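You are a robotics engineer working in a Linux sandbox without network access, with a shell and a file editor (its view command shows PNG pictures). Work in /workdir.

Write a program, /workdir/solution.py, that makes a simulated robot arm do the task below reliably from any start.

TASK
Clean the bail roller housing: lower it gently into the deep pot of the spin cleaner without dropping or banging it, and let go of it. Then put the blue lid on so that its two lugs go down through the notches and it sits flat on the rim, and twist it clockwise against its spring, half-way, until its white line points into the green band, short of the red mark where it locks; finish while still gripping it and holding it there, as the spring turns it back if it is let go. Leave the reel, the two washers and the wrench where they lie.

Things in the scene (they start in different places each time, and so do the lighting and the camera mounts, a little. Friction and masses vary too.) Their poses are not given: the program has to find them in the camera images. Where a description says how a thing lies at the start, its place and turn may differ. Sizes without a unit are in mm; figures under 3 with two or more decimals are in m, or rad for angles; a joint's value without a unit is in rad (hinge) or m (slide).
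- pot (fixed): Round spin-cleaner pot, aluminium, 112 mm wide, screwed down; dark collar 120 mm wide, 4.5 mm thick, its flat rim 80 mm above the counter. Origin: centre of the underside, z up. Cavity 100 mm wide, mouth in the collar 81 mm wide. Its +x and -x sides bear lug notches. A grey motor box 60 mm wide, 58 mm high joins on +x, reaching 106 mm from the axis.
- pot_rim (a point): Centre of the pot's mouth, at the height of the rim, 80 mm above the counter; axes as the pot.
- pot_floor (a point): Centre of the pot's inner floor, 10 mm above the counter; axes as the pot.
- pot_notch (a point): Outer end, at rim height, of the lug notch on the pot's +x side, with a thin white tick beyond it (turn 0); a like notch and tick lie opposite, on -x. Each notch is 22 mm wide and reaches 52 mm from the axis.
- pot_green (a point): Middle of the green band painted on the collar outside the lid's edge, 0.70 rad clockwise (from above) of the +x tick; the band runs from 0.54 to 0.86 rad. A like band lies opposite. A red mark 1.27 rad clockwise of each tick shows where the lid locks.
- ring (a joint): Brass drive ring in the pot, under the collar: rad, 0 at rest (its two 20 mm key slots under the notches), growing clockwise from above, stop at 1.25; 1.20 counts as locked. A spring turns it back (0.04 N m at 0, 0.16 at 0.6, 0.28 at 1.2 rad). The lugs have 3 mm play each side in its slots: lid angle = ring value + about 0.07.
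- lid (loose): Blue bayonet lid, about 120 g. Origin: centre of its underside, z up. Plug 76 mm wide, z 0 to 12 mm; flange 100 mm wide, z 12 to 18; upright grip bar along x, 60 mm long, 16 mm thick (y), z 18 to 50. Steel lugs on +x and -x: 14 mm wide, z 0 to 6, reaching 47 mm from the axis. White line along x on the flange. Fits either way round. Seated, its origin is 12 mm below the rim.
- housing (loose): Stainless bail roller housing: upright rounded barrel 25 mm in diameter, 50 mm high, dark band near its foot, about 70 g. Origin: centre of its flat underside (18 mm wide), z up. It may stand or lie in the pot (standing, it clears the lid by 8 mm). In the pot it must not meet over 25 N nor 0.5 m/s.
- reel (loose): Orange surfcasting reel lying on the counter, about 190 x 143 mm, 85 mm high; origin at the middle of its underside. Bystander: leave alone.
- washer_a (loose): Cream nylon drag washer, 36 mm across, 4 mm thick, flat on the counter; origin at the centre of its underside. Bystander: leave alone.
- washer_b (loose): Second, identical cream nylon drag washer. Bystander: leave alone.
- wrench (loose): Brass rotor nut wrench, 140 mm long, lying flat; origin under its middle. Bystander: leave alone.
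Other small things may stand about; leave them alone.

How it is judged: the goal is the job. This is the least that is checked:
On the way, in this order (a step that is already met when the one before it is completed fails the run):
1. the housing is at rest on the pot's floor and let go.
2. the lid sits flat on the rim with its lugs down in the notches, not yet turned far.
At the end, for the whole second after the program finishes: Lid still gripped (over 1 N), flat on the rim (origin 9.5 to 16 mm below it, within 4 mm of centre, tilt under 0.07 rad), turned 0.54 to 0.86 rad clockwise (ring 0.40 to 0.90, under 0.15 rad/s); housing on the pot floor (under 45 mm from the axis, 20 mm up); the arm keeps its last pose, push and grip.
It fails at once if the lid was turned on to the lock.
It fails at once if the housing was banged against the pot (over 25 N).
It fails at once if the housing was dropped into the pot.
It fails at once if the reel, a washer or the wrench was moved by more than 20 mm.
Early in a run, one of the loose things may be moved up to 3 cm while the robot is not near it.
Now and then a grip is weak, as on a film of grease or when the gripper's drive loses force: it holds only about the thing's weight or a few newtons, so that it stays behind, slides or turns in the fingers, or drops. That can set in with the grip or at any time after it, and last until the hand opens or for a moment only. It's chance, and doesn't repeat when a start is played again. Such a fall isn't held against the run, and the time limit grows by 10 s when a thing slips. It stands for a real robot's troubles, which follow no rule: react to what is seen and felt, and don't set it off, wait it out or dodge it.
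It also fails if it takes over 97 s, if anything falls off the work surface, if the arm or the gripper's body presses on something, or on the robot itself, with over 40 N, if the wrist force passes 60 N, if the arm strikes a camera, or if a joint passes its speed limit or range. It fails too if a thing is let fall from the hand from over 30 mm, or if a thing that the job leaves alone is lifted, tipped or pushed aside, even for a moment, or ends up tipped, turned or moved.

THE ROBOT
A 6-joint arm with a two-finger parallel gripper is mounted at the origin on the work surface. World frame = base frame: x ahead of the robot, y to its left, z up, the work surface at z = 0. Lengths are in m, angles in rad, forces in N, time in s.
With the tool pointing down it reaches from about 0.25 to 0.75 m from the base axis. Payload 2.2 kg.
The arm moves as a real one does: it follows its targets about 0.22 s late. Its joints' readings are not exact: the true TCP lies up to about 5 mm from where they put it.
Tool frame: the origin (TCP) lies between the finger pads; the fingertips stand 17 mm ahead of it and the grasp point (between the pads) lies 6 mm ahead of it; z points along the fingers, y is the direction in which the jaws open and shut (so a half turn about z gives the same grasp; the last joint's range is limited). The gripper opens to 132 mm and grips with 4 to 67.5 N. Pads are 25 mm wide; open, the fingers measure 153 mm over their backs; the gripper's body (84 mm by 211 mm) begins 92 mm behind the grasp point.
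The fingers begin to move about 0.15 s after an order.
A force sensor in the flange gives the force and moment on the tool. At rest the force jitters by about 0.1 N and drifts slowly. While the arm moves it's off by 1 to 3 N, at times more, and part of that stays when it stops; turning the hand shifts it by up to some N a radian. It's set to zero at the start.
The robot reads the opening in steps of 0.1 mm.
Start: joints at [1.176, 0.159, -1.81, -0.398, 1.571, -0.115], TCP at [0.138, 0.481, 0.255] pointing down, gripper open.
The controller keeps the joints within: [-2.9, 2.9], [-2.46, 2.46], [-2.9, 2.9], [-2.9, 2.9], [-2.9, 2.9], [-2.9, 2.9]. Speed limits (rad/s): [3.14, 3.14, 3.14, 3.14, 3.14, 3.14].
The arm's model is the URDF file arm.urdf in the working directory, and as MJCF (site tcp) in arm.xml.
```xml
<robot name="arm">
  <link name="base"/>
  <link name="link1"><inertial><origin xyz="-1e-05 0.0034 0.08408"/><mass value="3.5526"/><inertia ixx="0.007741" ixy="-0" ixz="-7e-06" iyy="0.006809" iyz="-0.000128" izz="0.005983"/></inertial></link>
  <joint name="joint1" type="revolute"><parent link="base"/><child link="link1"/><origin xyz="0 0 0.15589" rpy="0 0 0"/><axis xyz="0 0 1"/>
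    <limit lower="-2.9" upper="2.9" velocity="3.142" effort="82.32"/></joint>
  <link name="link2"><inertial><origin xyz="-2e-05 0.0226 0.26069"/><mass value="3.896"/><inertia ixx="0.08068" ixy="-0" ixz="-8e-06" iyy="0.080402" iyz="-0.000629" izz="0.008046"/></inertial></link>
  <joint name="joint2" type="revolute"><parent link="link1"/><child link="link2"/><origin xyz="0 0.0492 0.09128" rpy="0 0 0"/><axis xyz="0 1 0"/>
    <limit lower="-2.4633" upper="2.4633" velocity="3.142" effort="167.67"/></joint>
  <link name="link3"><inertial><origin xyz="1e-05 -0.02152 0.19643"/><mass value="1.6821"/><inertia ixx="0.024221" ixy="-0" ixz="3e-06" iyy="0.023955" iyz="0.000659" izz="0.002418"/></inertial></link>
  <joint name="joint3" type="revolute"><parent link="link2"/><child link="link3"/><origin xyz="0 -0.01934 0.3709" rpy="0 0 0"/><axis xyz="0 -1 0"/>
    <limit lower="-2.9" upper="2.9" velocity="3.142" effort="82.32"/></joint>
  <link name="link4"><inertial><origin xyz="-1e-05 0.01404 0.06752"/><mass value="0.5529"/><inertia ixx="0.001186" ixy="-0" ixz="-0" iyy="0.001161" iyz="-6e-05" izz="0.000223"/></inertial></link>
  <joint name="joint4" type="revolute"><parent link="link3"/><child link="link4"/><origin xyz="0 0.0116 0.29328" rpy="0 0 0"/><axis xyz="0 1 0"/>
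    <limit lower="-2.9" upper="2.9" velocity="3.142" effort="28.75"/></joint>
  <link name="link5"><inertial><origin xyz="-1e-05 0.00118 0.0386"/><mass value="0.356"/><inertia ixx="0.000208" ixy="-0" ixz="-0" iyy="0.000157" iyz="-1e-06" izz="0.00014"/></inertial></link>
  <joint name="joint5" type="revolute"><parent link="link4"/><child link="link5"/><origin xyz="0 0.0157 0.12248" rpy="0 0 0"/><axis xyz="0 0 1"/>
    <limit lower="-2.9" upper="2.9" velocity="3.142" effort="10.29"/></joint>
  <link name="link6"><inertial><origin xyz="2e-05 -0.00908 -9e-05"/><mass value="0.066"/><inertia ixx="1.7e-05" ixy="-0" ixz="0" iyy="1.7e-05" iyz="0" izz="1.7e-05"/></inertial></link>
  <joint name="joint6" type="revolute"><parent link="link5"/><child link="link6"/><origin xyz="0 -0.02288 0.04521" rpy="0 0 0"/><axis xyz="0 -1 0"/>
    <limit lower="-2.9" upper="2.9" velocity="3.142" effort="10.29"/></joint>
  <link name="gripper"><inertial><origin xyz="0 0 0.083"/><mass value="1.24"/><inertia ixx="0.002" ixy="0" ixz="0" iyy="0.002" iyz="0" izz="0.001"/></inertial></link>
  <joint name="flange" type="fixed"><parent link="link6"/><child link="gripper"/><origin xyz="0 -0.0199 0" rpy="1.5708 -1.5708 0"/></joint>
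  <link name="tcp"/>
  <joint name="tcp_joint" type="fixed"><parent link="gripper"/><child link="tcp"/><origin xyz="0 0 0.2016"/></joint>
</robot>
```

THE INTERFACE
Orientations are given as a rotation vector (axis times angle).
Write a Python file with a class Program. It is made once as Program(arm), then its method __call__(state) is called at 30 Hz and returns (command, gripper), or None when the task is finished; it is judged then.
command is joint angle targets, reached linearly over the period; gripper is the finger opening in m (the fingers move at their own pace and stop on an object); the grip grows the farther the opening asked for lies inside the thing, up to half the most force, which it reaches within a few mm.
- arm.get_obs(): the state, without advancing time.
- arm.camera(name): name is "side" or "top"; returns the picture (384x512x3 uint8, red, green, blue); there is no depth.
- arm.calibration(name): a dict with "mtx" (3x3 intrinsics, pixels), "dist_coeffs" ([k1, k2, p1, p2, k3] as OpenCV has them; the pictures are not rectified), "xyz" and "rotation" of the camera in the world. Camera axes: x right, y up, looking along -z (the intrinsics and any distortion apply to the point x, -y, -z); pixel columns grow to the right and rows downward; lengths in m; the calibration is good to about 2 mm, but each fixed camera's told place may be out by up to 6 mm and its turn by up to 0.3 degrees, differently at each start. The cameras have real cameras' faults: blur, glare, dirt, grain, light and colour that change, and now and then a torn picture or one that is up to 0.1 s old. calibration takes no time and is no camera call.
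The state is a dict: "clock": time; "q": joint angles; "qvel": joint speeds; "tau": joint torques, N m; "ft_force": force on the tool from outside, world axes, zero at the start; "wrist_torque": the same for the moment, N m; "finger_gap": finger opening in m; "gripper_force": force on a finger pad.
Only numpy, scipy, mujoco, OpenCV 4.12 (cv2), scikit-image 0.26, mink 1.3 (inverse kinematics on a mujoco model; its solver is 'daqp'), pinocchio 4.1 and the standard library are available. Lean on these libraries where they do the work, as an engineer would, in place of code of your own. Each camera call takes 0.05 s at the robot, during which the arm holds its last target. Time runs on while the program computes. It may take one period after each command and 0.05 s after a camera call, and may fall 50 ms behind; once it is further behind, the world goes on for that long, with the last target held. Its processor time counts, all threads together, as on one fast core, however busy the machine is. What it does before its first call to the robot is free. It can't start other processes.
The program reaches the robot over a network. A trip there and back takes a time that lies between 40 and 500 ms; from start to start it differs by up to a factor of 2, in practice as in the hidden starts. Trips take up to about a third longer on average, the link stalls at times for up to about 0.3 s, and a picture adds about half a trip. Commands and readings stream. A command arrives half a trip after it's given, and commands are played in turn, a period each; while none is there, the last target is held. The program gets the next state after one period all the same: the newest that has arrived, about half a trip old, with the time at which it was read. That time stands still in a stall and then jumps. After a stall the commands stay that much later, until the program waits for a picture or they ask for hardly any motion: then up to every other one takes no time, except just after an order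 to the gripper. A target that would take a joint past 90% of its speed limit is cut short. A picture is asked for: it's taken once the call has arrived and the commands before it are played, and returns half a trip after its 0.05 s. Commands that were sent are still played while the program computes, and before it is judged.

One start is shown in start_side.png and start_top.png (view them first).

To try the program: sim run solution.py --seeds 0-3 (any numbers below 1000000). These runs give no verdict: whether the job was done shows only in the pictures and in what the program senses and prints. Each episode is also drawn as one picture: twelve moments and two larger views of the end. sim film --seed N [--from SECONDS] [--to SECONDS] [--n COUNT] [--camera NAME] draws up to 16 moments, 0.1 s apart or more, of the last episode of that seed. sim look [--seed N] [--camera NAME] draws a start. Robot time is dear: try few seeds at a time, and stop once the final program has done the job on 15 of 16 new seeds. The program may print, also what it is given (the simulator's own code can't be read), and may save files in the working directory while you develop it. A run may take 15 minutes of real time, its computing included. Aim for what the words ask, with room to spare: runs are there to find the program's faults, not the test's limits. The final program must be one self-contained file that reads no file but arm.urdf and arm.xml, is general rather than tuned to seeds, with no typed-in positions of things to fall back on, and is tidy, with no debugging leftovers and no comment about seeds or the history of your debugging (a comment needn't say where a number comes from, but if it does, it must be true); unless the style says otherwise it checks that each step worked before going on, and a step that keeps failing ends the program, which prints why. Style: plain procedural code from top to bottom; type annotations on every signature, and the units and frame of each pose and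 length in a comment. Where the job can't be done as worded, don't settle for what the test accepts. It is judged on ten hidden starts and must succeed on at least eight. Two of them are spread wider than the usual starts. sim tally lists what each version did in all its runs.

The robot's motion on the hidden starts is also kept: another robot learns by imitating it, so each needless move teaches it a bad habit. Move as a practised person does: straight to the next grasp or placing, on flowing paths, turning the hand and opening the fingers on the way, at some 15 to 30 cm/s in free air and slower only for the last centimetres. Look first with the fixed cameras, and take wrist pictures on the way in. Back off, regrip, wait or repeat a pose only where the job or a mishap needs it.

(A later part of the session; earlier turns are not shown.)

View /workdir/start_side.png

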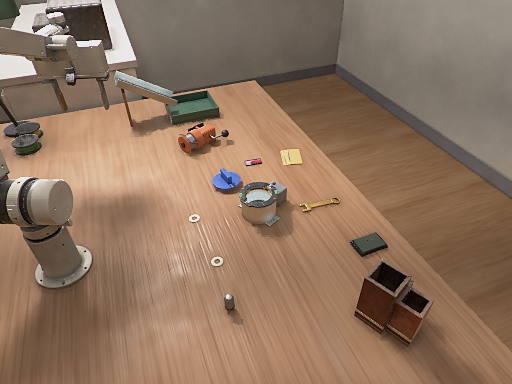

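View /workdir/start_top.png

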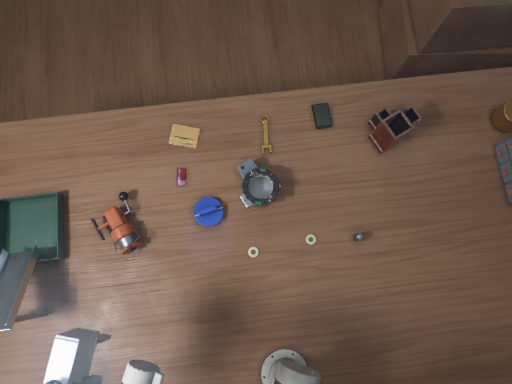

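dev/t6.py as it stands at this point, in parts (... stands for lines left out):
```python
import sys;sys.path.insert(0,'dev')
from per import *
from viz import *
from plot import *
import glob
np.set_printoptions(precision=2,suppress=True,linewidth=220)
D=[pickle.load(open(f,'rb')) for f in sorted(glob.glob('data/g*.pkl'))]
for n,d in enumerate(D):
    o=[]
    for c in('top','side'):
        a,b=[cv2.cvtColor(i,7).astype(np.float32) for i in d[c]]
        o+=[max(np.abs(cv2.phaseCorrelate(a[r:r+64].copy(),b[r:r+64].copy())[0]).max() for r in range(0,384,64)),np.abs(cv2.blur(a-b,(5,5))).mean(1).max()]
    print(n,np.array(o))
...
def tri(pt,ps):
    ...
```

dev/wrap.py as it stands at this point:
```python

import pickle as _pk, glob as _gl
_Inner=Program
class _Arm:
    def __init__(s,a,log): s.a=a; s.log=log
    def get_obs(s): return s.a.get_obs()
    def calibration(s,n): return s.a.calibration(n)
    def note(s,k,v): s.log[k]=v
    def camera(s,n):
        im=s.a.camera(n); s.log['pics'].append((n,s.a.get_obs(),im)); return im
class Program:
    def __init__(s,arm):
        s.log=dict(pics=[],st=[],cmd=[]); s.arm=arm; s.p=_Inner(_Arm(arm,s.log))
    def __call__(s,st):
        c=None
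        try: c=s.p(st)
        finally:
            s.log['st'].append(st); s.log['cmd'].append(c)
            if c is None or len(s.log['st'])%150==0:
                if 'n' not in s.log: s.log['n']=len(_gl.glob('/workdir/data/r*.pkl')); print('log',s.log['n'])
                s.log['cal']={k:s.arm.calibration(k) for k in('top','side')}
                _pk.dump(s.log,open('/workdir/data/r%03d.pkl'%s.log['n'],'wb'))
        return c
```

```bash
cd /workdir; sed -i 's/^print(tri.*/print(tri((394,411),(135,257)),tri((330,303),(241,157)),tri((435,254),(398,265)),tri((498,355),(300,372)))/' dev/t6.py; python dev/t6.py | tail -1
cat > solution.py <<'E'
"""Put the bail roller housing into the spin cleaner, fit the lid and hold it half twisted.

Conventions: lengths in m, angles in rad, forces in N, times in s. A "pose" is
[x, y, z, yaw] in the world (base) frame, yaw anticlockwise from above. A hand pose is
that of the TCP with the fingers pointing down; its yaw is that of the tool's x axis.
Functions that move the robot are generators that yield one command per period.
"""
from collections.abc import Callable, Generator, Sequence
from dataclasses import dataclass, field
from typing import Any, NamedTuple

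import cv2
import mink
import mujoco
import numpy as np
from scipy import ndimage
from scipy.optimize import least_squares
from scipy.spatial.transform import Rotation

Array = np.ndarray
Command = tuple[Array, float]  # joint targets (rad), finger opening (m)
Steps = Generator[Command, None, Any]

PERIOD = 1 / 30  # s
TRIES = 4  # attempts at a step before giving up

# Heights above the counter, m.
RIM_Z = 0.080
FLOOR_Z = 0.010  # floor of the pot
SEAT_Z = 0.068  # the lid's origin when seated
LID_CARRY_Z = 0.110  # the lid's origin on the way to the pot
LID_HOVER_Z = 0.098  # the lid's origin while it is lined up with the mouth
CARRY_Z = 0.158  # TCP with the housing in the hand
CROSS_Z = 0.140  # TCP with the hand empty: the fingertips clear the pot and the reel
GLANCE_Z = 0.112  # TCP at the last look before a grasp

# Height of the TCP above the underside of the thing it grasps, m.
STANDING_GRASP = 0.043
LYING_GRASP = 0.022
LID_GRASP = 0.043

# Finger openings, m.
HOUSING_OPEN = 0.066
LID_OPEN = 0.052
RELEASE_OPEN = 0.036  # narrow enough for the pot's mouth
HOUSING_WIDTH = 0.024
BAR_WIDTH = 0.016

FREE_SPEED = 0.28  # m/s
ACCELERATION = 0.7  # m/s^2
TURN_RATE = 1.3  # rad/s
FIRM_GRIP = 20.0  # N on a pad; a sound grip gives about 33
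TOUCH_FORCE = 5.0  # N, clear of the sensor's error in motion
GREEN_TURN = 0.70  # rad clockwise from the notches to the middle of the green band


class Mishap(Exception):
    """A step did not work out; it may be tried again."""


class GiveUp(Exception):
    """The job cannot be finished."""


# ---------------------------------------------------------------- geometry

FULL_TURN = np.linspace(0, 2 * np.pi, 36, endpoint=False)  # rad


def about_z(yaw: float) -> Array:
    """Rotation matrix for a yaw (rad)."""
    c, s = np.cos(yaw), np.sin(yaw)
    return np.array([[c, -s, 0], [s, c, 0], [0, 0, 1]])


def placed(pose: Array, points: Array) -> Array:
    """World points (m) for points (m) given in the frame of a pose."""
    return points @ about_z(pose[3]).T + pose[:3]


def at_height(pose: Array, z: float) -> Array:
    """The same pose at another world height (m)."""
    return np.array([pose[0], pose[1], z, pose[3]])


def half_turn_wrap(angle: float) -> float:
    """An angle (rad) brought into [-pi/2, pi/2): lid, pot and jaws repeat every half turn."""
    return (angle + np.pi / 2) % np.pi - np.pi / 2


def distance(a: Array, b: Array) -> Array:
    """Horizontal distance (m) between world points or poses."""
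    return np.linalg.norm(a[..., :2] - b[..., :2], axis=-1)


def circle(radius: float, z: float, angles: Array = FULL_TURN) -> Array:
    """Points (m) on a level circle about the z axis."""
    return np.stack([radius * np.cos(angles), radius * np.sin(angles), np.full_like(angles, z)], -1)


def barrel(*rings: tuple[float, float]) -> Array:
    """Points (m) on a body of revolution, from its (radius, z) rings (m)."""
    return np.vstack([circle(radius, z) for radius, z in rings])


def box(xs: Sequence[float], ys: Sequence[float], zs: Sequence[float]) -> Array:
    """Corners (m) of a box or rectangle."""
    return np.array([[x, y, z] for x in xs for y in ys for z in zs])


def paint_mark(angle: float, half_width: float) -> Array:
    """Corners (m, pot frame) of a mark on the collar; both arguments in rad."""
    angles = angle + np.linspace(-half_width, half_width, 3)
    return np.vstack([circle(radius, RIM_Z, angles) for radius in (0.0515, 0.059)])


class Shape(NamedTuple):
    """How a thing looks. All points are in m, in the thing's own frame."""

    parts: list[tuple]  # (colour number, convex outline[, convex hole]), drawn in this order
    window: Array  # the pixels inside these points' outline are compared


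POT = Shape(
    [
        (1, box((0.04, 0.106), (-0.03, 0.03), (0, 0.058))),  # motor box
        (2, box((0.04, 0.106), (-0.03, 0.03), (0.058,))),
        (3, circle(0.05, RIM_Z)),  # floor
        (4, circle(0.05, RIM_Z), circle(0.05, FLOOR_Z)),  # inner wall
        (5, barrel((0.056, 0), (0.056, 0.0755)), circle(0.05, RIM_Z)),  # outer wall
        (6, circle(0.05, RIM_Z), circle(0.0415, 0.068)),  # drive ring
        (7, barrel((0.06, 0.0755), (0.06, RIM_Z)), circle(0.0405, 0.0755)),  # collar
        (8, circle(0.06, RIM_Z), circle(0.0405, RIM_Z)),
        *[(9, box((s * 0.0395, s * 0.052), (-0.011, 0.011), (RIM_Z,))) for s in (1, -1)],  # notches
        *[(10, paint_mark(a - GREEN_TURN, 0.16)) for a in (0, np.pi)],
        *[(11, paint_mark(a - 1.27, 0.045)) for a in (0, np.pi)],  # red marks
        *[(12, paint_mark(a, 0.025)) for a in (0, np.pi)],  # white ticks
    ],
    barrel((0.069, RIM_Z), (0.066, 0.072)),
)
LID = Shape(
    [
        (1, barrel((0.038, 0), (0.038, 0.012))),  # plug
        (2, barrel((0.05, 0.012), (0.05, 0.018))),  # flange
        (3, circle(0.05, 0.018)),
        (4, box((-0.049, 0.049), (-0.002, 0.002), (0.018,))),  # white line
        (5, box((-0.03, 0.03), (-0.008, 0.008), (0.018, 0.05))),  # grip bar
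        (6, box((-0.03, 0.03), (-0.008, 0.008), (0.05,))),
    ],
    np.vstack([barrel((0.06, 0.01), (0.06, 0.02)), box((-0.036, 0.036), (-0.014, 0.014), (0.056,))]),
)
STANDING = Shape(
    [
        (1, barrel((0.009, 0), (0.0123, 0.007))),  # dark foot
        (2, barrel((0.0125, 0.008), (0.012, 0.036), (0.011, 0.042))),
        (3, barrel((0.0105, 0.043), (0.005, 0.05))),  # shiny cap
    ],
    barrel((0.021, -0.002), (0.021, 0.055)),
)
LYING = Shape(  # the housing along x, origin on the counter under its middle
    [
        (1, barrel((0.007, -0.025), (0.0122, -0.016), (0.0122, 0.016), (0.007, 0.025))[:, ::-1]
         + [0, 0, 0.0125]),
        (2, box((-0.02, 0.02), (-0.005, 0.005), (0.023,))),  # highlight
    ],
    box((-0.034, 0.034), (-0.022, 0.022), (0, 0.025)),
)
ARM_FOOT = Shape(
    [
        (1, barrel((0.075, 0), (0.075, 0.006))),  # flange
        (2, circle(0.075, 0.006)),
        (3, barrel((0.052, 0.006), (0.052, 0.15), (0.065, 0.16), (0.065, 0.3))),  # column
    ],
    barrel((0.092, 0), (0.092, 0.01)),
)


# ---------------------------------------------------------------- pictures

LIGHT, GREY, GREEN, RED = range(4)  # feature channels; GREY is log(blue / red), low on wood
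CELL = 0.003  # m, pitch of the search grids
SUBPIXELS = 5  # drawing resolution per pixel


class Camera(NamedTuple):
    xyz: Array  # m, world
    axes: Array  # rotation from camera to world
    matrix: Array  # intrinsics, pixels
    distortion: Array


class View(NamedTuple):
    camera: Camera
    rgb: Array
    features: Array


def told_camera(arm: Any, name: str) -> Camera:
    """A camera as its calibration describes it."""
    told = arm.calibration(name)
    axes = Rotation.from_rotvec(told["rotation"]).as_matrix()
    return Camera(np.asarray(told["xyz"]), axes, np.asarray(told["mtx"]), np.asarray(told["dist_coeffs"]))


def make_view(picture: Array, camera: Camera) -> View:
    """A picture with its log-colour features, which change little with the lighting."""
    rgb = cv2.GaussianBlur(picture.astype(np.float32), (0, 0), 0.6)
    r, g, b = cv2.split(np.log(rgb + 12))
    return View(camera, rgb, cv2.merge([(r + g + b) / 3, b - r, g - (r + b) / 2, r - g]))


def project(camera: Camera, points: Array) -> Array:
    """Pixels (column, row) of world points (m); much faster on grids than cv2.projectPoints."""
    local = (points - camera.xyz) @ camera.axes
    x, y = -local[..., 0] / local[..., 2], local[..., 1] / local[..., 2]
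    k1, k2, p1, p2, k3 = camera.distortion
    r2 = x * x + y * y
    radial = 1 + r2 * (k1 + r2 * (k2 + r2 * k3))
    u = x * radial + 2 * p1 * x * y + p2 * (r2 + 2 * x * x)
    v = y * radial + 2 * p2 * x * y + p1 * (r2 + 2 * y * y)
    return np.stack([u, v], -1) * np.diag(camera.matrix)[:2] + camera.matrix[:2, 2]


def sample(view: View, points: Array, lift: float = 0.0) -> Array:
    """Features seen at a 2-D array of world points (m), raised by lift (m)."""
    pixels = project(view.camera, points + [0, 0, lift]).astype(np.float32)
    return cv2.remap(view.features, pixels, None, cv2.INTER_LINEAR, borderMode=cv2.BORDER_REPLICATE)


def counter_grid(centre: Sequence[float], half_x: float, half_y: float) -> Array:
    """World points (m) at z = 0 covering a rectangle (m, world) of the counter."""
    xs = centre[0] + np.arange(-half_x, half_x, CELL)
    ys = centre[1] + np.arange(-half_y, half_y, CELL)
    return np.stack(np.meshgrid(xs, ys, [0.0], indexing="ij"), -1)[:, :, 0]


WORKSPACE = counter_grid((0.48, 0.0), 0.34, 0.62)  # m, world: the counter within the arm's reach


def ring_mean(image: Array, inner: float, outer: float) -> Array:
    """Mean over a ring (radii in m) around every cell of a grid image."""
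    n = int(outer / CELL) + 1
    radius = np.hypot(*np.mgrid[-n:n + 1, -n:n + 1]) * CELL
    kernel = ((radius >= inner) & (radius <= outer)).astype(np.float32)
    return cv2.filter2D(image, -1, kernel / kernel.sum())


def best_cell(grid: Array, score: Array) -> tuple[Array, float]:
    """Pose (yaw 0) of the grid's best cell, and its score."""
    index = np.unravel_index(np.argmax(score), score.shape)
    return np.append(grid[index], 0.0), float(score[index])


def clutter_map(view: View, grid: Array, z: float) -> Array:
    """How far the hue seen at height z (m) over each cell is from that of the counter nearby."""
    hue = cv2.GaussianBlur(sample(view, grid, z), (0, 0), 1)[..., [GREY, RED]]
    counter = ndimage.median_filter(hue[::6, ::6], (13, 13, 1))
    return np.linalg.norm(hue - cv2.resize(counter, hue.shape[1::-1]), axis=-1)


def shadow_blind(view: View, pose: Array) -> Array:
    """Colour mixing matrix that plays down light and shade on the counter around a pose."""
    ring = sample(view, (pose[:3] * [1, 1, 0] + circle(0.09, 0))[None])[0]
    light, grey, _, red = np.median(ring, 0)
    wood = np.exp(light + np.array([0, -red, grey]) - (grey - red) / 3) - 12
    return np.eye(3) - 0.85 * np.outer(wood, wood) / (wood @ wood)


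def fit(view: View, shape: Shape, guess: Array, free: Sequence[int] = (0, 1, 3),
        mix: Array = np.eye(3), hidden: Sequence[Array] = ()) -> tuple[Array, float]:
    """Refine a pose until a drawing of the shape matches the picture.

    Each part's colour, with a linear trend, is solved for along with the free entries of the
    pose. Pixels behind the hidden convex bodies (world points, m) are left out. Returns the
    pose and the share of the picture's contrast that the drawing explains.
    """
    pose = np.array(guess, float)
    window = project(view.camera, placed(pose, shape.window))
    corner = np.maximum(np.floor(window.min(0)).astype(int) - 1, 0)
    width, height = np.minimum(np.ceil(window.max(0)).astype(int) + 2, view.rgb.shape[1::-1]) - corner
    mask = np.zeros((max(height, 1), max(width, 1)), np.uint8)
    for pixels, value in [(window, 1)] + [(project(view.camera, body), 0) for body in hidden]:
        cv2.fillConvexPoly(mask, cv2.convexHull(np.round(pixels - corner).astype(np.int32)), value)
    rows, cols = np.nonzero(mask)
    if len(rows) < 40:
        return pose, 0.0
    seen = view.rgb[corner[1] + rows, corner[0] + cols] @ mix
    count = 1 + max(part[0] for part in shape.parts)
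    trend = np.stack([np.ones(len(cols)), 2 * cols / width - 1, 2 * rows / height - 1], 1)
    fine_rows, fine_cols = np.ogrid[:height * SUBPIXELS, :width * SUBPIXELS]
    bins = (fine_rows // SUBPIXELS * width + fine_cols // SUBPIXELS) * count
    outlines = [outline for part in shape.parts for outline in part[1:]]
    points, cuts = np.vstack(outlines), np.cumsum([len(o) for o in outlines])[:-1]

    def draw(at: Array) -> Array:
        """Per pixel, the share covered by each colour times the trend terms."""
        fine = (project(view.camera, placed(at, points)) - corner + 0.5) * SUBPIXELS - 0.5
        hulls = (cv2.convexHull(p) for p in np.split(np.round(fine * 16).astype(np.int32), cuts))
        labels = np.zeros(bins.shape, np.uint8)
        for part in shape.parts:
            cv2.fillPoly(labels, [next(hulls) for _ in part[1:]], part[0], shift=4)
        cover = np.bincount((bins + labels).ravel(), minlength=height * width * count)
        cover = cover.reshape(height, width, count).astype(np.float32) / SUBPIXELS ** 2
        cover = cv2.GaussianBlur(cover, (5, 5), 0.8)[rows, cols]
        return (trend[:, :, None] * cover[:, None, :]).reshape(len(rows), -1)

    nudges = np.diag([0.001, 0.001, 0.001, 0.03])[list(free)]  # m, m, m, rad
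    ridge = np.diag(np.repeat([1e-3, 0.3, 0.3], count))
    weight = np.ones((len(rows), 1))
    for iteration in range(12):  # Gauss-Newton with Cauchy weights
        drawing = draw(pose)
        solver = np.linalg.solve((drawing * weight).T @ drawing + ridge, (drawing * weight).T)
        colours = solver @ seen
        error = seen - drawing @ colours
        slopes = [(draw(pose + d) - draw(pose - d)) @ colours / 2 for d in nudges]
        jacobian = np.array([(s - drawing @ (solver @ s)).ravel() for s in slopes])
        weighted = jacobian * np.repeat(weight, error.shape[1])
        step = np.linalg.solve(weighted @ jacobian.T + 1e-3 * np.eye(len(free)), weighted @ error.ravel())
        pose += np.clip(1.4 * step, -3, 3) @ nudges
        size = np.linalg.norm(error, axis=1, keepdims=True)
        weight = 1 / (1 + (size / (2.5 * np.median(size) + 1e-3)) ** 2)
        if iteration > 0 and np.abs(step).max() < 0.1:
            break
    contrast = seen - trend @ np.linalg.lstsq(trend, seen, rcond=None)[0]
    return pose, float(1 - (error ** 2).sum() / ((contrast ** 2).sum() + 1e-9))


# ---------------------------------------------------------------- finding the things

@dataclass
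class Scene:
    top: View  # the first pictures, with the cameras' corrected poses
    side: View
    pot: Array  # pose of the pot's origin; +x points to a notch
    lid: Array  # pose of the lid's origin, where it was last seen lying


def collar_map(view: View) -> Array:
    """Score of each workspace cell for a dark grey ring at the height of the rim."""
    features = sample(view, WORKSPACE, RIM_Z)
    inside, collar, outside = (ring_mean(features, *r) for r in ((0.02, 0.037), (0.044, 0.057), (0.064, 0.075)))
    greyer = collar[..., GREY] - outside[..., GREY]
    darker = np.minimum(inside[..., LIGHT], outside[..., LIGHT]) - collar[..., LIGHT]
    return np.minimum(greyer, 0.3) + np.clip(darker, -0.1, 0.4)


def find_pot(view: View, near: Array) -> tuple[Array, float]:
    """Pose of the pot in one view, started from its painted marks, and the quality of the fit."""
    centres = near[:3] + np.mgrid[-0.02:0.02:0.002, -0.02:0.02:0.002, 0:1].reshape(3, -1, 1).transpose(1, 2, 0)
    angles = np.radians(np.arange(0, 360.0, 3))
    paint = sample(view, centres + circle(0.055, RIM_Z, angles))
    edge = sample(view, centres + circle(0.056, RIM_Z)) - sample(view, centres + circle(0.066, RIM_Z))
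    score = np.tanh(edge[..., GREY] / 0.4).mean(1, keepdims=True)
    for channel, clockwise, half, weight in ((GREEN, GREEN_TURN, 3, 2.0), (RED, 1.27, 1, 1.0)):
        line = paint[..., channel]
        beside = (np.roll(line, half + 2, 1) + np.roll(line, -half - 2, 1)) / 2
        mark = ndimage.uniform_filter1d(line, 2 * half - 1, axis=1, mode="wrap") - beside
        pair = np.roll(mark, round(clockwise / angles[1]), 1).reshape(len(centres), 2, -1)
        score = score + weight * (pair.min(1) + pair.mean(1))
    where, turn = np.unravel_index(np.argmax(score), score.shape)
    return fit(view, POT, np.append(centres[where, 0], half_turn_wrap(angles[turn])))


def blue_map(view: View, grid: Array, z: float) -> Array:
    """Score of each cell for the blue flange of a lid whose origin is at height z (m)."""
    blue = sample(view, grid, z + 0.018)[..., GREY]
    return ring_mean(blue, 0, 0.046) - ring_mean(blue, 0.056, 0.07)


def white_line_yaw(views: Sequence[View], poses: Sequence[Array]) -> float:
    """World yaw (rad) of the lid's white line, given the lid's rough pose in each view."""
    angles = np.radians(np.arange(360.0))
    rings = np.stack([circle(radius, 0.018, angles) for radius in np.linspace(0.035, 0.047, 5)])
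    score = np.zeros(360)
    for view, pose in zip(views, poses):
        features = sample(view, pose[:3] + rings).mean(0)
        white = features[:, LIGHT] - 0.3 * features[:, GREY]
        score += np.maximum(white - np.maximum(np.roll(white, 9), np.roll(white, -9)), 0)
    return angles[np.argmax(ndimage.gaussian_filter1d(score[:180] + score[180:], 1.5, mode="wrap"))]


def pot_body(pot: Array) -> Array:
    """World points (m) that enclose the round part of the pot."""
    return placed(pot, barrel((0.06, 0), (0.063, RIM_Z)))


def fit_lid(view: View, guess: Array, pot: Array, hidden: Sequence[Array] = (),
            free: Sequence[int] = (0, 1, 3)) -> tuple[Array, float]:
    """Pose of the lid in one view, on the counter or over the pot, and the quality of the fit."""
    if guess[2] > RIM_Z / 2:
        return fit(view, LID, guess, free, np.eye(3) - 0.3, hidden)
    if distance(pot, view.camera.xyz) < distance(guess, view.camera.xyz):
        hidden = [*hidden, pot_body(pot)]
    return fit(view, LID, guess, free, shadow_blind(view, guess), hidden)


def find_lid(views: Sequence[View], pot: Array, z: float) -> tuple[list[Array], float]:
    """The lid's pose in each view if its origin is at height z (m), and the worst fit quality."""
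    maps = [blue_map(view, WORKSPACE, z) for view in views]
    near, _ = best_cell(WORKSPACE, sum(maps))
    far = distance(WORKSPACE, near) > 0.02
    guesses = [at_height(best_cell(WORKSPACE, m - 9 * far)[0], z) for m in maps]
    yaw = white_line_yaw(views, guesses)
    fits = [fit_lid(view, guess + [0, 0, 0, yaw], pot) for view, guess in zip(views, guesses)]
    return [pose for pose, _ in fits], min(quality for _, quality in fits)


def cap_map(view: View, grid: Array) -> Array:
    """Score (up to about 0.7) of each cell for the small grey cap of a standing housing."""
    grey = sample(view, grid, 0.045)[..., GREY]
    spot = ring_mean(grey, 0, 0.009) - ring_mean(grey, 0.016, 0.026)
    return 2 * np.minimum(spot, 0.3) + 0.2 * spot


def standing_map(side: View, grid: Array) -> Array:
    """Score (up to about 1.3) of each cell for a grey, shiny cap above a dark foot, from the side."""
    toward = side.camera.xyz * [1, 1, 0] - grid
    toward /= np.linalg.norm(toward, axis=-1, keepdims=True)
    cap, body, foot, counter = (
        cv2.GaussianBlur(sample(side, grid + toward * ahead, z)[..., LIGHT], (0, 0), 1.2)
        for ahead, z in ((0, 0.047), (0.012, 0.022), (0.012, 0.005), (0.024, 0)))  # m
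    return cap_map(side, grid) + np.minimum(cap - body, 0.3) + np.minimum(counter - foot, 0.3)


def beside_pot_and_lid(scene: Scene) -> Array:
    """Mask of the workspace cells that neither the pot nor the lid covers."""
    return (distance(WORKSPACE, scene.pot) > 0.066) & (distance(WORKSPACE, scene.lid) > 0.06)


def find_standing(scene: Scene, top: View, side: View) -> Array | None:
    """Pose of the housing's underside if it stands on the counter."""
    crowded = ring_mean(clutter_map(top, WORKSPACE, 0.045), 0.018, 0.034)
    score = cap_map(top, WORKSPACE) + standing_map(side, WORKSPACE) - 3 * crowded
    guess, best = best_cell(WORKSPACE, score * beside_pot_and_lid(scene))
    if best < 1.3:
        return None
    return np.median([guess] + [fit(view, STANDING, guess, (0, 1))[0] for view in (top, side)], 0)


def find_fallen(scene: Scene, top: View, side: View, lost_at: Array) -> tuple[Array, bool] | None:
    """Pose of a housing lost near a hand pose, and whether it stands; None if not on the counter."""
    top_change, side_change = (sample(now, WORKSPACE, 0.016) - sample(before, WORKSPACE, 0.016)
                               for now, before in ((top, scene.top), (side, scene.side)))
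    greyer = ring_mean(top_change[..., GREY], 0, 0.012) - ring_mean(top_change[..., GREY], 0.032, 0.045)
    darker = ring_mean(side_change[..., LIGHT], 0.035, 0.05) - ring_mean(side_change[..., LIGHT], 0, 0.018)
    score = np.minimum(greyer, 0.3) + np.clip(darker, -0.3, 0.1) - 0.2 * distance(WORKSPACE, lost_at)
    guess, best = best_cell(WORKSPACE, score * beside_pot_and_lid(scene))
    options = []
    if (standing := find_standing(scene, top, side)) is not None:
        options.append((sum(fit(view, STANDING, standing, (0, 1))[1] for view in (top, side)), standing, True))
    if best > 0.12:
        starts = [guess + [0, 0, 0, yaw] for yaw in np.arange(0, np.pi, np.pi / 4)]
        lying, quality = max((fit(top, LYING, start) for start in starts), key=lambda found: found[1])
        from_side, side_quality = fit(side, LYING, lying)
        options.append((quality + side_quality - distance(lying, from_side) / 0.03, lying, False))
    return max(options, key=lambda option: option[0])[1:] if options else None


def pot_is_loaded(scene: Scene, top: View) -> bool:
    """Whether the top camera sees something in the pot that was not there at the start."""
    grid = counter_grid(scene.pot, 0.042, 0.042)
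    change = (sample(top, grid, RIM_Z) - sample(scene.top, grid, RIM_Z))[..., LIGHT]
    change = cv2.GaussianBlur(change, (0, 0), 1)[distance(grid, scene.pot) < 0.038]
    return bool(np.ptp(change) > 0.25)


def correct_cameras(cameras: Sequence[Camera], seen: Array) -> tuple[list[Camera], Array, float]:
    """Shift the cameras within their tolerances until they agree.

    seen[thing, camera] is a world point (m) as that camera's told pose puts it; thing 0 is the
    arm's foot, at the origin. Returns the cameras, the agreed points and the misfit left.
    """
    pixels = [project(camera, seen[:, i]) for i, camera in enumerate(cameras)]
    noise = np.array([0.7] + [0.25] * (len(seen) - 1))[:, None]  # pixels

    def unpack(x: Array) -> tuple[list[Camera], Array]:
        """The first twelve entries are mount errors in units of 3.5 mm and 0.003 rad."""
        moved = [camera._replace(xyz=camera.xyz + 0.0035 * shift,
                                 axes=Rotation.from_rotvec(0.003 * turn).as_matrix() @ camera.axes)
                 for camera, (shift, turn) in zip(cameras, x[:12].reshape(2, 2, 3))]
        points = seen.mean(1)
        points[0] = 0
        points[1:, :2] += 0.001 * x[12:].reshape(-1, 2)
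        return moved, points

    def misfit(x: Array) -> Array:
        moved, points = unpack(x)
        return np.append(x[:12], [(project(c, points) - p) / noise for c, p in zip(moved, pixels)])

    result = least_squares(misfit, np.zeros(10 + 2 * len(seen)), loss="soft_l1", f_scale=2, ftol=1e-4)
    return *unpack(result.x), result.cost


def read_scene(top: View, side: View) -> tuple[Scene, Array]:
    """The scene and the standing housing's pose from one picture of each camera."""
    views = (top, side)
    near, _ = best_cell(WORKSPACE, collar_map(top) + collar_map(side))
    pots, qualities = zip(*(find_pot(view, near) for view in views))
    twist = half_turn_wrap(pots[1][3] - pots[0][3])  # rad
    if min(qualities) < 0.45 or abs(twist) > 0.1:
        raise Mishap("the pot was not found")
    lids, quality = find_lid(views, pots[0], 0.0)
    if quality < 0.6:
        raise Mishap("the lid was not found")
    origin = np.zeros(4)
    feet = [fit(view, ARM_FOOT, origin, (0, 1), shadow_blind(view, origin + [0.05, 0, 0, 0]))[0] for view in views]
    seen = np.array([feet, [at_height(p, RIM_Z) for p in pots], [at_height(p, 0.018) for p in lids]])
    cameras, points, misfit = correct_cameras([top.camera, side.camera], seen[..., :3])
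    if misfit > 20:
        raise Mishap("the two cameras disagree")
    top, side = (view._replace(camera=camera) for view, camera in zip(views, cameras))
    pot = np.array([*points[1, :2], 0, pots[0][3] + twist / 2])
    scene = Scene(top, side, pot, np.array([*points[2, :2], 0, lids[0][3]]))
    housing = find_standing(scene, top, side)
    if housing is None:
        raise Mishap("the housing was not found")
    return scene, housing


def find_lost_lid(scene: Scene, top: View, side: View) -> Array:
    """Pose of a lid that lies on the counter or on the pot; its height comes from both cameras."""
    z = max((0.0, (RIM_Z + SEAT_Z) / 2),
            key=lambda h: (blue_map(top, WORKSPACE, h) + blue_map(side, WORKSPACE, h)).max())
    poses, quality = find_lid((top, side), scene.pot, z)
    slopes = [(p[:2] - v.camera.xyz[:2]) / (z + 0.018 - v.camera.xyz[2]) for p, v in zip(poses, (top, side))]
    spread = slopes[0] - slopes[1]
    rise = (poses[1] - poses[0])[:2] @ spread / (spread @ spread)  # m, to where the two rays meet
    if quality < 0.5 or abs(rise) > 0.025:
        raise Mishap("the lid does not lie upright where it can be seen")
    return poses[0] + [*(slopes[0] * rise), max(rise, -z), 0]


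def hand_bodies(hand: Array, gap: float, camera: Camera, slack: float = 0.0) -> list[Array]:
    """World points (m) that enclose the hand's body, its bracket and the finger nearer a camera.

    gap is the finger opening and slack the doubt about the hand's height (both m).
    """
    near = np.sign(about_z(hand[3])[:, 1] @ (camera.xyz - hand[:3]))
    return [placed(hand, body) for body in (
        box((-0.045, 0.045), (-0.108, 0.108), (0.08 - slack, 0.2)),
        box((-0.09, 0), (-0.02, 0.02), (0.06 - slack, 0.13)),
        box((-0.016, 0.016), (near * (gap / 2 - 0.002), near * (gap / 2 + 0.014)), (-0.02 - slack, 0.09)))]


# ---------------------------------------------------------------- moving

@dataclass
class Robot:
    arm: Any
    solver: mink.Configuration  # holds the joint targets
    reader: mink.Configuration  # for forward kinematics of the readings
    task: mink.FrameTask
    state: dict = field(default_factory=dict)  # the newest readings
    forces: list[Array] = field(default_factory=list)  # N, world: the last few wrist readings
    goal: Array = field(default_factory=lambda: np.zeros(4))  # hand pose last commanded
    opening: float = 0.132  # m, finger opening last commanded


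def hand_pose(robot: Robot) -> Array:
    """Hand pose from the joint readings, its yaw unwrapped to that of the goal."""
    robot.reader.update(robot.state["q"])
    tcp = robot.reader.get_transform_frame_to_world("tcp", "site")
    axes = tcp.rotation().as_matrix()
    turn = (np.arctan2(axes[1, 0], axes[0, 0]) - robot.goal[3] + np.pi) % (2 * np.pi) - np.pi
    return np.append(tcp.translation(), robot.goal[3] + turn)


def wrist_force(robot: Robot, count: int = 3) -> Array:
    """Median of the last few wrist force readings (N, world)."""
    return np.median(robot.forces[-count:], 0)


def look(robot: Robot, name: str, camera: Camera) -> View:
    """Take a picture and bring the readings up to date."""
    picture = robot.arm.camera(name)
    robot.state = robot.arm.get_obs()
    return make_view(picture, camera)


def send(robot: Robot, pose: Array) -> Steps:
    """Command a hand pose for one period."""
    axes = mink.SO3.from_matrix(about_z(pose[3]) @ np.diag([1.0, -1.0, -1.0]))
    robot.task.set_target(mink.SE3.from_rotation_and_translation(axes, pose[:3]))
    for _ in range(2):
        robot.solver.integrate_inplace(mink.solve_ik(robot.solver, [robot.task], 1.0, "daqp", 1e-6), 1.0)
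    robot.goal = np.array(pose)
    yield robot.solver.q.copy(), robot.opening


def wait_for(robot: Robot, done: Callable[[], bool], limit: float) -> Steps:
    """Hold the goal until done() or for limit (s); returns whether it came true."""
    for _ in range(round(limit / PERIOD)):
        if done():
            return True
        yield from send(robot, robot.goal)
    return done()


def arrive(robot: Robot, within: float) -> Steps:
    """Let the lagging arm come to within a distance (m) of its goal."""
    yield from wait_for(robot, lambda: np.linalg.norm((hand_pose(robot) - robot.goal) * [1, 1, 1, 0.05]) < within, 1.2)


def rounded_path(poses: Array, radius: float) -> Array:
    """Closely spaced poses along a polyline whose corners are cut by up to radius (m)."""
    lengths = np.maximum(np.linalg.norm(np.diff(poses[:, :3], axis=0), axis=1), 1e-9)
    room = np.minimum(radius, lengths / 2)
    room[[0, -1]] = np.minimum(radius, lengths[[0, -1]])
    u = np.linspace(0, 1, 80, endpoint=False)[:, None]
    pieces, last = [], poses[0]
    for i in range(1, len(poses) - 1):
        enter = poses[i] + (poses[i - 1] - poses[i]) * room[i - 1] / lengths[i - 1]
        leave = poses[i] + (poses[i + 1] - poses[i]) * room[i] / lengths[i]
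        pieces += [last + (enter - last) * u, (1 - u) ** 2 * enter + 2 * u * (1 - u) * poses[i] + u ** 2 * leave]
        last = leave
    return np.vstack([*pieces, last + (poses[-1] - last) * u, poses[-1]])


def travel(robot: Robot, waypoints: Sequence[Array], speed: float = FREE_SPEED, radius: float = 0.05,
           first_speed: float = 0.0, last_speed: float = 0.0, held: float = 0.0) -> Steps:
    """Flow through hand poses, with speeds in m/s and corners cut by radius (m).

    held is the width (m) of the thing in the hand; losing it is a mishap.
    """
    path = rounded_path(np.array([robot.goal, *waypoints]), radius)
    metric = np.array([1, 1, 1, FREE_SPEED / TURN_RATE])  # a turn counts as the distance that takes as long
    along = np.append(0, np.cumsum(np.linalg.norm(np.diff(path, axis=0) * metric, axis=1)))  # m
    if along[-1] < 1e-4:
        return
    even, step = np.linspace(0, along[-1], 300, retstep=True)
    path = np.stack([np.interp(even, along, column) for column in path.T], 1)
    bend = np.linalg.norm(np.gradient(np.gradient(path[:, :3], step, axis=0), step, axis=0), axis=1)  # 1/m
    cap = np.minimum(speed ** 2, 1.5 * ACCELERATION / (bend + 1e-9))
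    cap[[0, -1]] = first_speed ** 2, last_speed ** 2
    speeds = np.sqrt((cap + 2 * ACCELERATION * np.abs(even[:, None] - even)).min(1))
    times = np.append(0, np.cumsum(2 * step / (speeds[1:] + speeds[:-1])))  # s
    for t in np.linspace(0, times[-1], int(times[-1] / PERIOD) + 2)[1:]:
        if robot.state["finger_gap"] < held / 2:
            raise Mishap("it slipped out of the hand")
        yield from send(robot, np.array([np.interp(t, times, column) for column in path.T]))


def arch(robot: Robot, target: Array, z: float) -> list[Array]:
    """Waypoints from the goal up to height z (m), across, and down to a hand pose."""
    waypoints = [at_height(robot.goal, z)] if robot.goal[2] < z - 0.005 else []
    start, end = waypoints[0] if waypoints else robot.goal, at_height(target, z)
    middle = (start + end) / 2
    if (reach := np.hypot(*middle[:2])) < 0.3:  # m: swing out around the arm's own foot
        waypoints.append(middle * [0.33 / reach, 0.33 / reach, 1, 1])
    return [*waypoints, end, target] if target[2] < z else [*waypoints, target]


def feel_down(robot: Robot, lowest: float, lead: float) -> Steps:
    """Lower the hand until it is pushed back or reaches world height lowest (m).

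    The goal never runs more than lead (m) below the measured hand, which bounds the force
    however late the readings are. Returns the TCP's height (m) at the touch, or None.
    """
    rest = wrist_force(robot, 10)[2]  # N
    for _ in range(round(8 / PERIOD)):
        z = hand_pose(robot)[2]
        if wrist_force(robot)[2] - rest > TOUCH_FORCE:
            yield from send(robot, at_height(robot.goal, z - 0.0006))
            return z
        if z < lowest:
            return None
        yield from send(robot, at_height(robot.goal, np.clip(z - lead, robot.goal[2] - 0.001, robot.goal[2])))
    raise Mishap("the hand does not go down")


def let_go(robot: Robot, opening: float) -> Steps:
    """Open the fingers to a width (m)."""
    robot.opening = opening
    if not (yield from wait_for(robot, lambda: robot.state["finger_gap"] > opening - 0.004, 2.0)):
        raise GiveUp("the fingers do not open")


def is_firm(robot: Robot, width: float) -> bool:
    """Whether the fingers press hard on something of a width (m)."""
    return robot.state["gripper_force"] > FIRM_GRIP and abs(robot.state["finger_gap"] - width) < 0.002


def grip(robot: Robot, width: float) -> Steps:
    """Close on a thing of a width (m); a grip that feels weak is taken afresh."""
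    for _ in range(TRIES):
        robot.opening = 0.0
        yield from wait_for(robot, lambda: robot.state["finger_gap"] < width + 0.002, 1.5)
        if (yield from wait_for(robot, lambda: is_firm(robot, width), 0.5)):
            return
        if robot.state["finger_gap"] < width - 0.002:
            raise Mishap("the fingers closed on nothing")
        yield from let_go(robot, max(RELEASE_OPEN, robot.state["finger_gap"] + 0.008))
    raise Mishap("the fingers find no firm hold")


def wrist_fits(pose: Array, yaw: float) -> bool:
    """Whether the last joint, which is the arm's bearing less the hand's yaw (rad), stays in range."""
    return abs(np.arctan2(pose[1], pose[0]) - yaw) < 2.65


def jaw_yaws(pose: Array) -> list[float]:
    """The hand yaws (rad) within the wrist's range that line the hand up with a pose."""
    return [yaw for yaw in half_turn_wrap(pose[3]) + np.pi * np.arange(-1, 2) if wrist_fits(pose, yaw)]


def back_off(robot: Robot, scene: Scene, home: Array) -> Steps:
    """Take the empty hand back to its start pose; returns fresh top and side views."""
    robot.opening = RELEASE_OPEN
    yield from travel(robot, arch(robot, home, CARRY_Z + 0.02)[:-2] + [home])
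    yield from arrive(robot, 0.01)
    return look(robot, "top", scene.top.camera), look(robot, "side", scene.side.camera)


# ---------------------------------------------------------------- the housing

def housing_yaw(robot: Robot, scene: Scene, housing: Array) -> float:
    """Hand yaw (rad) that keeps the fingers off the neighbours and out of the side camera's way."""
    sight = housing[:2] - scene.side.camera.xyz[:2]
    wanted = robot.goal[3] + half_turn_wrap(np.arctan2(sight[1], sight[0]) - robot.goal[3])
    grid = counter_grid(housing, 0.12, 0.12)
    solid = np.minimum(clutter_map(scene.top, grid, 0.045), clutter_map(scene.side, grid, 0.045))
    fingers = box(np.linspace(-0.018, 0.018, 5), (-0.05, -0.04, -0.03, 0.03, 0.04, 0.05), (0,))  # m, hand frame

    def cost(yaw: float) -> float:
        cells = (placed(np.append(housing[:3], yaw), fingers) - grid[0, 0])[:, :2] / CELL
        return max(ndimage.map_coordinates(solid, cells.T, order=1).max(), 0.2) + 0.1 * abs(yaw - wanted)

    return min((yaw for yaw in wanted + np.linspace(-1.5, 1.5, 11) if wrist_fits(housing, yaw)), key=cost)


def glance_at_housing(robot: Robot, scene: Scene, housing: Array) -> Array:
    """The standing housing's pose again, from the side camera, in case it has been moved."""
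    grid = counter_grid(housing, 0.07, 0.07)
    away = distance(grid, housing)
    for _ in range(TRIES):
        side = look(robot, "side", scene.side.camera)
        guess, best = best_cell(grid, (standing_map(side, grid) - 3 * away) * (away < 0.042))
        if best > 0.6:
            found = (guess + fit(side, STANDING, guess, (0, 1))[0]) / 2
            return housing if distance(found, housing) < 0.005 else np.append(found[:3], housing[3])
    raise Mishap("it is no longer where it stood")


def pick_housing(robot: Robot, scene: Scene, housing: Array, standing: bool) -> Steps:
    """Grasp the housing at a pose on the counter; returns the TCP's height (m) above its underside."""
    robot.opening = HOUSING_OPEN if standing else LID_OPEN
    if standing:
        housing = np.append(housing[:3], housing_yaw(robot, scene, housing))
        yield from travel(robot, arch(robot, at_height(housing, GLANCE_Z), CROSS_Z), last_speed=0.1)
        housing = glance_at_housing(robot, scene, housing)
        yield from travel(robot, [at_height(housing, 0.09), at_height(housing, STANDING_GRASP)],
                          0.15, 0.015, first_speed=0.08)
    else:
        housing = np.append(housing[:3], min(jaw_yaws(housing), key=lambda yaw: abs(yaw - robot.goal[3])))
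        crowded = min(distance(housing, scene.pot) - 0.04, distance(housing, scene.lid)) < 0.1  # m
        yield from travel(robot, arch(robot, at_height(housing, 0.1 if crowded else 0.045), CROSS_Z))
        touch = yield from feel_down(robot, LYING_GRASP + 0.005, 0.006)
        if touch is not None and touch > LYING_GRASP + 0.008:
            raise Mishap("something is in the fingers' way")
    yield from arrive(robot, 0.02)
    yield from grip(robot, HOUSING_WIDTH)
    return robot.goal[2]


def lower_housing(robot: Robot, scene: Scene, hold: float) -> Steps:
    """Carry the housing, held hold (m) above its underside, into the pot and let go on the floor."""
    first_gap = robot.state["finger_gap"]
    floor = np.array([*scene.pot[:2], FLOOR_Z + hold, robot.goal[3]])  # hand pose at the touch
    yield from travel(robot, arch(robot, floor + [0, 0, 0.04, 0], CARRY_Z), last_speed=0.1, held=HOUSING_WIDTH)
    # The barrel tapers, so the gap changes when it slides down in the fingers.
    slid = abs(robot.state["finger_gap"] - first_gap) > 0.0002 or not is_firm(robot, HOUSING_WIDTH)
    yield from travel(robot, [floor + [0, 0, 0.026 if slid else 0.005, 0]], 0.1, first_speed=0.1)
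    yield from feel_down(robot, floor[2] - 0.004, 0.0025)
    yield from let_go(robot, RELEASE_OPEN)


def load_pot(robot: Robot, scene: Scene, housing: Array, home: Array) -> Steps:
    """Get the housing from its pose on the counter onto the pot's floor."""
    standing = True
    for _ in range(TRIES):
        try:
            hold = yield from pick_housing(robot, scene, housing, standing)
            yield from lower_housing(robot, scene, hold)
            return
        except Mishap as mishap:
            print(f"housing: {mishap}; looking for it again")
        lost_at = hand_pose(robot)
        top, side = yield from back_off(robot, scene, home)
        if pot_is_loaded(scene, top) and distance(lost_at, scene.pot) < 0.12:
            return
        found = find_fallen(scene, top, side, lost_at)
        if found is None:
            raise GiveUp("the housing cannot be found")
        housing, standing = found
    raise GiveUp("the housing could not be put into the pot")


# ---------------------------------------------------------------- the lid

def lid_yaws(robot: Robot, scene: Scene) -> tuple[float, float]:
    """Hand yaws (rad) for taking the lid and for seating it that need the least turning."""
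    seats = [yaw for yaw in jaw_yaws(scene.pot) if wrist_fits(scene.pot, yaw - GREEN_TURN)]
    return min(((take, seat) for take in jaw_yaws(scene.lid) for seat in seats),
               key=lambda pair: abs(pair[0] - robot.goal[3]) + abs(pair[1] - pair[0]))


def glance_at_lid(robot: Robot, scene: Scene, lid: Array) -> Array:
    """The pose of the lid on the counter again, from the side camera, in case it has been moved."""
    grid = counter_grid(lid, 0.11, 0.11)
    for _ in range(TRIES):
        side = look(robot, "side", scene.side.camera)
        hidden = hand_bodies(hand_pose(robot), LID_OPEN, side.camera, 0.005)
        guess, _ = best_cell(grid, blue_map(side, grid, 0.0) * (distance(grid, lid) < 0.045))
        found, quality = fit_lid(side, guess + [0, 0, 0, lid[3]], scene.pot, hidden)
        if quality > 0.7:
            return lid if distance(found, lid) < 0.003 and abs(found[3] - lid[3]) < 0.1 else found
    raise Mishap("it is no longer where it lay")


def pick_lid(robot: Robot, scene: Scene, yaw: float, fallen: bool) -> Steps:
    """Grasp the lid's bar with the hand at a yaw (rad); returns the TCP's height (m) above its origin."""
    robot.opening = RELEASE_OPEN
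    lid = np.append(scene.lid[:3], yaw)
    if fallen:  # it may lie askew, so the last stretch goes by feel
        robot.opening = LID_OPEN
        yield from travel(robot, arch(robot, lid + [0, 0, LID_GRASP + 0.022, 0], CROSS_Z + lid[2] / 2))
        touch = yield from feel_down(robot, lid[2] + LID_GRASP + 0.005, 0.006)
        if touch is not None and touch > lid[2] + LID_GRASP + 0.012:
            raise Mishap("something is in the fingers' way")
    else:
        for command in travel(robot, arch(robot, at_height(lid, GLANCE_Z), CROSS_Z), radius=0.04, last_speed=0.1):
            if robot.goal[2] > GLANCE_Z:  # the fingers are out of the pot
                robot.opening = LID_OPEN
            yield command
        lid = glance_at_lid(robot, scene, lid)
        yield from travel(robot, [at_height(lid, 0.09), at_height(lid, LID_GRASP)], 0.15, 0.015, first_speed=0.08)
    yield from arrive(robot, 0.02)
    yield from grip(robot, BAR_WIDTH)
    return robot.goal[2] - lid[2]


def see_held_lid(robot: Robot, scene: Scene, hold: float, free: Sequence[int] = (0, 1)) -> Array:
    """Pose of the lid, held hold (m) above its origin over the pot, as the side camera sees it."""
    for _ in range(TRIES):
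        side = look(robot, "side", scene.side.camera)
        hand = hand_pose(robot)
        guess = hand - [0, 0, hold, 0]
        found, quality = fit_lid(side, guess, scene.pot, hand_bodies(hand, BAR_WIDTH, side.camera), free)
        if quality > 0.6 and distance(found, guess) < 0.03:
            return found
    raise Mishap("it cannot be made out in the hand")


def seat_lid(robot: Robot, scene: Scene, hold: float, yaw: float) -> Steps:
    """Carry the lid, held hold (m) above its origin, to the pot and seat it with the hand at a yaw (rad)."""
    hover = np.array([*scene.pot[:2], LID_HOVER_Z + hold, yaw])
    yield from travel(robot, arch(robot, hover, LID_CARRY_Z + hold), held=BAR_WIDTH)
    rim = RIM_Z + hold  # m, world height of the TCP when the plug meets the rim
    for attempt in range(TRIES):
        yield from arrive(robot, 0.0015)
        miss = see_held_lid(robot, scene, hold)[:2] - scene.pot[:2]  # m, world
        over = np.array([*(hand_pose(robot)[:2] - miss), rim + 0.003, yaw])
        yield from travel(robot, [over + [0, 0, 0.003, 0], over], 0.06, held=BAR_WIDTH)
        touch = yield from feel_down(robot, SEAT_Z + hold - 0.004, 0.005)
        if touch is None or touch < SEAT_Z + hold + 0.0025:
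            return
        print(f"lid: it stopped {1000 * (touch - SEAT_Z - hold):.1f} mm short of its seat; lining it up again")
        yield from travel(robot, [at_height(robot.goal, max(touch, rim) + 0.004)], 0.06, held=BAR_WIDTH)
    raise Mishap("it does not go into the notches")


def turn_seated_lid(robot: Robot, yaw: float, rest: Array, width: float) -> Steps:
    """Turn the hand to a yaw (rad), yielding to the pot; stops early if the gap passes width (m).

    rest is the wrist force (N, world) with the lid pressed lightly on its seat.
    """
    start = robot.goal.copy()
    count = round((0.4 + 1.5 * abs(yaw - start[3])) / PERIOD)
    for u in np.arange(1, count + 1) / count:
        if robot.state["finger_gap"] > width:
            return
        push = wrist_force(robot) - rest
        give = 0.0003 * PERIOD * (push - np.clip(push, -3, 3))  # m: 0.3 mm/s per N beyond 3 N
        position = np.clip(robot.goal[:3] + give, start[:3] - [0.006, 0.006, 0.002], start[:3] + 0.006)
        yield from send(robot, np.append(position, start[3] + (yaw - start[3]) * u * u * (3 - 2 * u)))


def twist_lid(robot: Robot, scene: Scene, hold: float, rest: Array) -> Steps:
    """Twist the seated lid into the green band and check that it is there.

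    hold is the TCP's height (m) above the lid's origin, rest the force (N, world) in free air.
    """
    notch_yaw = robot.goal[3]
    pressed = rest + [0, 0, TOUCH_FORCE]
    for _ in range(TRIES):
        if not is_firm(robot, BAR_WIDTH):
            print("lid: the grip is weak; taking it afresh")
            yield from turn_seated_lid(robot, notch_yaw, pressed, np.inf)
            yield from let_go(robot, RELEASE_OPEN)
            yield from grip(robot, BAR_WIDTH)
        yield from turn_seated_lid(robot, notch_yaw - GREEN_TURN, pressed, BAR_WIDTH + 0.004)
        yield from arrive(robot, 0.003)
        if not is_firm(robot, BAR_WIDTH):
            continue
        lid = see_held_lid(robot, scene, hand_pose(robot)[2] - SEAT_Z, (0, 1, 3))
        turn = -half_turn_wrap(lid[3] - scene.pot[3])  # rad, clockwise
        print(f"lid seen {1000 * distance(lid, scene.pot):.1f} mm off centre, turned {turn:.2f} rad")
        if distance(lid, scene.pot) > 0.008 or abs(turn - GREEN_TURN) > 0.16:
            yield from turn_seated_lid(robot, notch_yaw, pressed, np.inf)
            raise Mishap("it is not seated in the green band")
        if is_firm(robot, BAR_WIDTH):
            return
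    raise GiveUp("the grip on the lid stays too weak to hold the spring")


def close_pot(robot: Robot, scene: Scene, home: Array) -> Steps:
    """Get the lid onto the pot and twist it half-way."""
    for attempt in range(TRIES):
        try:
            if attempt > 0:
                scene.lid = find_lost_lid(scene, *(yield from back_off(robot, scene, home)))
            take_yaw, seat_yaw = lid_yaws(robot, scene)
            hold = yield from pick_lid(robot, scene, take_yaw, attempt > 0)
            yield from seat_lid(robot, scene, hold, seat_yaw)
            yield from twist_lid(robot, scene, hold, np.median(robot.forces[:15], 0))
            return
        except Mishap as mishap:
            print(f"lid: {mishap}; looking for it again")
        if robot.opening == 0 and robot.state["finger_gap"] > BAR_WIDTH / 2:  # set it down first
            yield from feel_down(robot, LID_GRASP - 0.005, 0.005)
        yield from let_go(robot, RELEASE_OPEN)
    raise GiveUp("the lid could not be put on")


# ---------------------------------------------------------------- the job

def survey(robot: Robot) -> tuple[Scene, Array]:
    """Find the pot, the lid and the housing's pose before the arm moves."""
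    for _ in range(2 * TRIES):
        try:
            return read_scene(*(look(robot, name, told_camera(robot.arm, name)) for name in ("top", "side")))
        except Mishap as mishap:
            reason = str(mishap)
    raise GiveUp(reason)


def job(robot: Robot) -> Steps:
    """The whole task; ends with the lid still held."""
    robot.solver.update(robot.state["q"])
    robot.goal = home = hand_pose(robot)
    try:
        scene, housing = survey(robot)
        yield from load_pot(robot, scene, housing, home)
        yield from close_pot(robot, scene, home)
    except (GiveUp, Mishap) as reason:
        print(f"Giving up: {reason}.")
    else:
        print("Done: the housing is in the pot and the lid is held in the green band.")


class Program:
    """Feeds each state to the job and hands on its next command."""

    def __init__(self, arm: Any) -> None:
        cv2.setNumThreads(1)
        model = mujoco.MjModel.from_xml_path("arm.xml")
        task = mink.FrameTask("tcp", "site", position_cost=1.0, orientation_cost=0.3)
        self.robot = Robot(arm, mink.Configuration(model), mink.Configuration(model), task)
        self.steps = job(self.robot)

    def __call__(self, state: dict) -> Command | None:
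        self.robot.state = state
        self.robot.forces = [*self.robot.forces[-29:], np.asarray(state["ft_force"])]
        return next(self.steps, None)
E
cat > dev/t7.py <<'E'
import sys,time;sys.path[:0]=['.','dev']
from solution import *
import pickle,glob
cv2.setNumThreads(1)
np.set_printoptions(precision=4,suppress=True,linewidth=220)
class A:
    def __init__(s,c):s.c=c
    def calibration(s,n):return s.c[n]
if __name__=='__main__':
  for f in sorted(glob.glob('data/g*.pkl')):
    d=pickle.load(open(f,'rb'));t=time.process_time()
    sc,h=read_scene(*[make_view(d[c][1],told_camera(A(d['cal']),c)) for c in('top','side')])
    t=time.process_time()-t
    class R: goal=np.array([0,0,0,1.29])
    print(f,sc.pot,sc.lid,h,round(housing_yaw(R,sc,h),2),[((fit(v,STANDING,h,(0,1))[0]-h)[:2]*1e3).round(1) for v in(sc.top,sc.side)],round(t,2))
  for n in(2,3):
    L=pickle.load(open('data/r%03d.pkl'%n,'rb'));P=L['pics']
    sc,h=read_scene(*[make_view(P[i][2],told_camera(A(L['cal']),P[i][0])) for i in(0,1)])
    top,side=make_view(P[-1][2],sc.top.camera),make_view(P[-2][2],sc.side.camera)
    print(find_fallen(sc,top,side,h),pot_is_loaded(sc,top),find_lost_lid(sc,top,side)-sc.lid)
E
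OPENBLAS_NUM_THREADS=1 python dev/t7.py
```

```text
[ 674.33 -432.72  151.13] [ 741.12 -402.97  151.45] [ 769.73 -467.12  150.06] [ 705.96 -496.09  149.75]
data/g00.pkl [ 0.5481 -0.0131  0.     -0.4752] [ 0.544  -0.2597  0.      2.7332] [0.5553 0.367  0.     0.    ] 1.35 [array([-0. , -0.1]), array([0. , 1.4])] 1.41
data/g01.pkl [ 0.6402 -0.04    0.     -0.4177] [ 0.5154 -0.1593  0.      2.6413] [0.5083 0.2678 0.     0.    ] 1.37 [array([ 1.3, -0.7]), array([-0.3,  0.5])] 1.39
data/g02.pkl [ 0.5596 -0.0507  0.      0.4461] [ 0.6043 -0.2552  0.      1.608 ] [0.589  0.1335 0.     0.    ] 1.26 [array([0.2, 0.2]), array([ 0.4, -0.1])] 1.61
data/g03.pkl [0.5754 0.0109 0.     0.0724] [ 0.5993 -0.3401  0.      1.5109] [0.494  0.1956 0.     0.    ] 1.35 [array([1. , 0.3]), array([-0.2, -0.4])] 1.63
data/g04.pkl [ 0.6065 -0.0962  0.      0.4277] [0.5837 0.2833 0.     1.0848] [ 0.6394 -0.296   0.      0.    ] 1.02 [array([ 0.3, -0.2]), array([2.7, 1.1])] 1.6
data/g05.pkl [ 0.4668  0.0694  0.     -0.1148] [0.6712 0.1512 0.     1.0563] [ 0.5032 -0.314   0.      0.    ] 1.17 [array([-0.4, -1. ]), array([1.5, 1.6])] 1.53
data/g06.pkl [ 0.6653 -0.0286  0.     -0.2266] [0.3731 0.286  0.     2.3137] [ 0.4136 -0.1409  0.      0.    ] 1.37 [array([0.6, 0.4]), array([0.8, 0.1])] 1.48
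data/g07.pkl [ 0.4953 -0.0092  0.     -0.2671] [ 0.5547 -0.1659  0.      1.4686] [0.4564 0.1517 0.     0.    ] 1.39 [array([-1. ,  0.2]), array([0.2, 3.6])] 1.52
data/g08.pkl [0.4489 0.1653 0.     0.2784] [0.6814 0.1451 0.     2.0011] [ 0.455  -0.1981  0.      0.    ] 1.34 [array([-0.6, -1.1]), array([ 4. , -0.5])] 1.51
data/g09.pkl [0.629  0.041  0.     0.2725] [0.4548 0.2079 0.     2.9049] [ 0.3497 -0.3389  0.      0.    ] 1.48 [array([-2.6, -0.2]), array([ 0.8, -0.7])] 1.33
data/g10.pkl [ 0.6092 -0.0607  0.     -0.3485] [0.4134 0.2214 0.     1.344 ] [ 0.6379 -0.2657  0.      0.    ] 1.02 [array([-1.4,  0.2]), array([-0.1,  0.8])] 1.33
data/g11.pkl [ 0.638  -0.0694  0.     -0.4731] [0.3976 0.2371 0.     2.4231] [ 0.4889 -0.1975  0.      0.    ] 1.28 [array([ 0.3, -1.8]), array([ 3.5, -1. ])] 1.54
(array([ 0.5353, -0.2433,  0.    ,  0.3898]), False) False [-0.0002  0.0001  0.0002 -0.0039]
(array([ 0.6793, -0.2441,  0.    ,  0.1012]), False) False [ 0.0005 -0.0002  0.     -0.0121]
```

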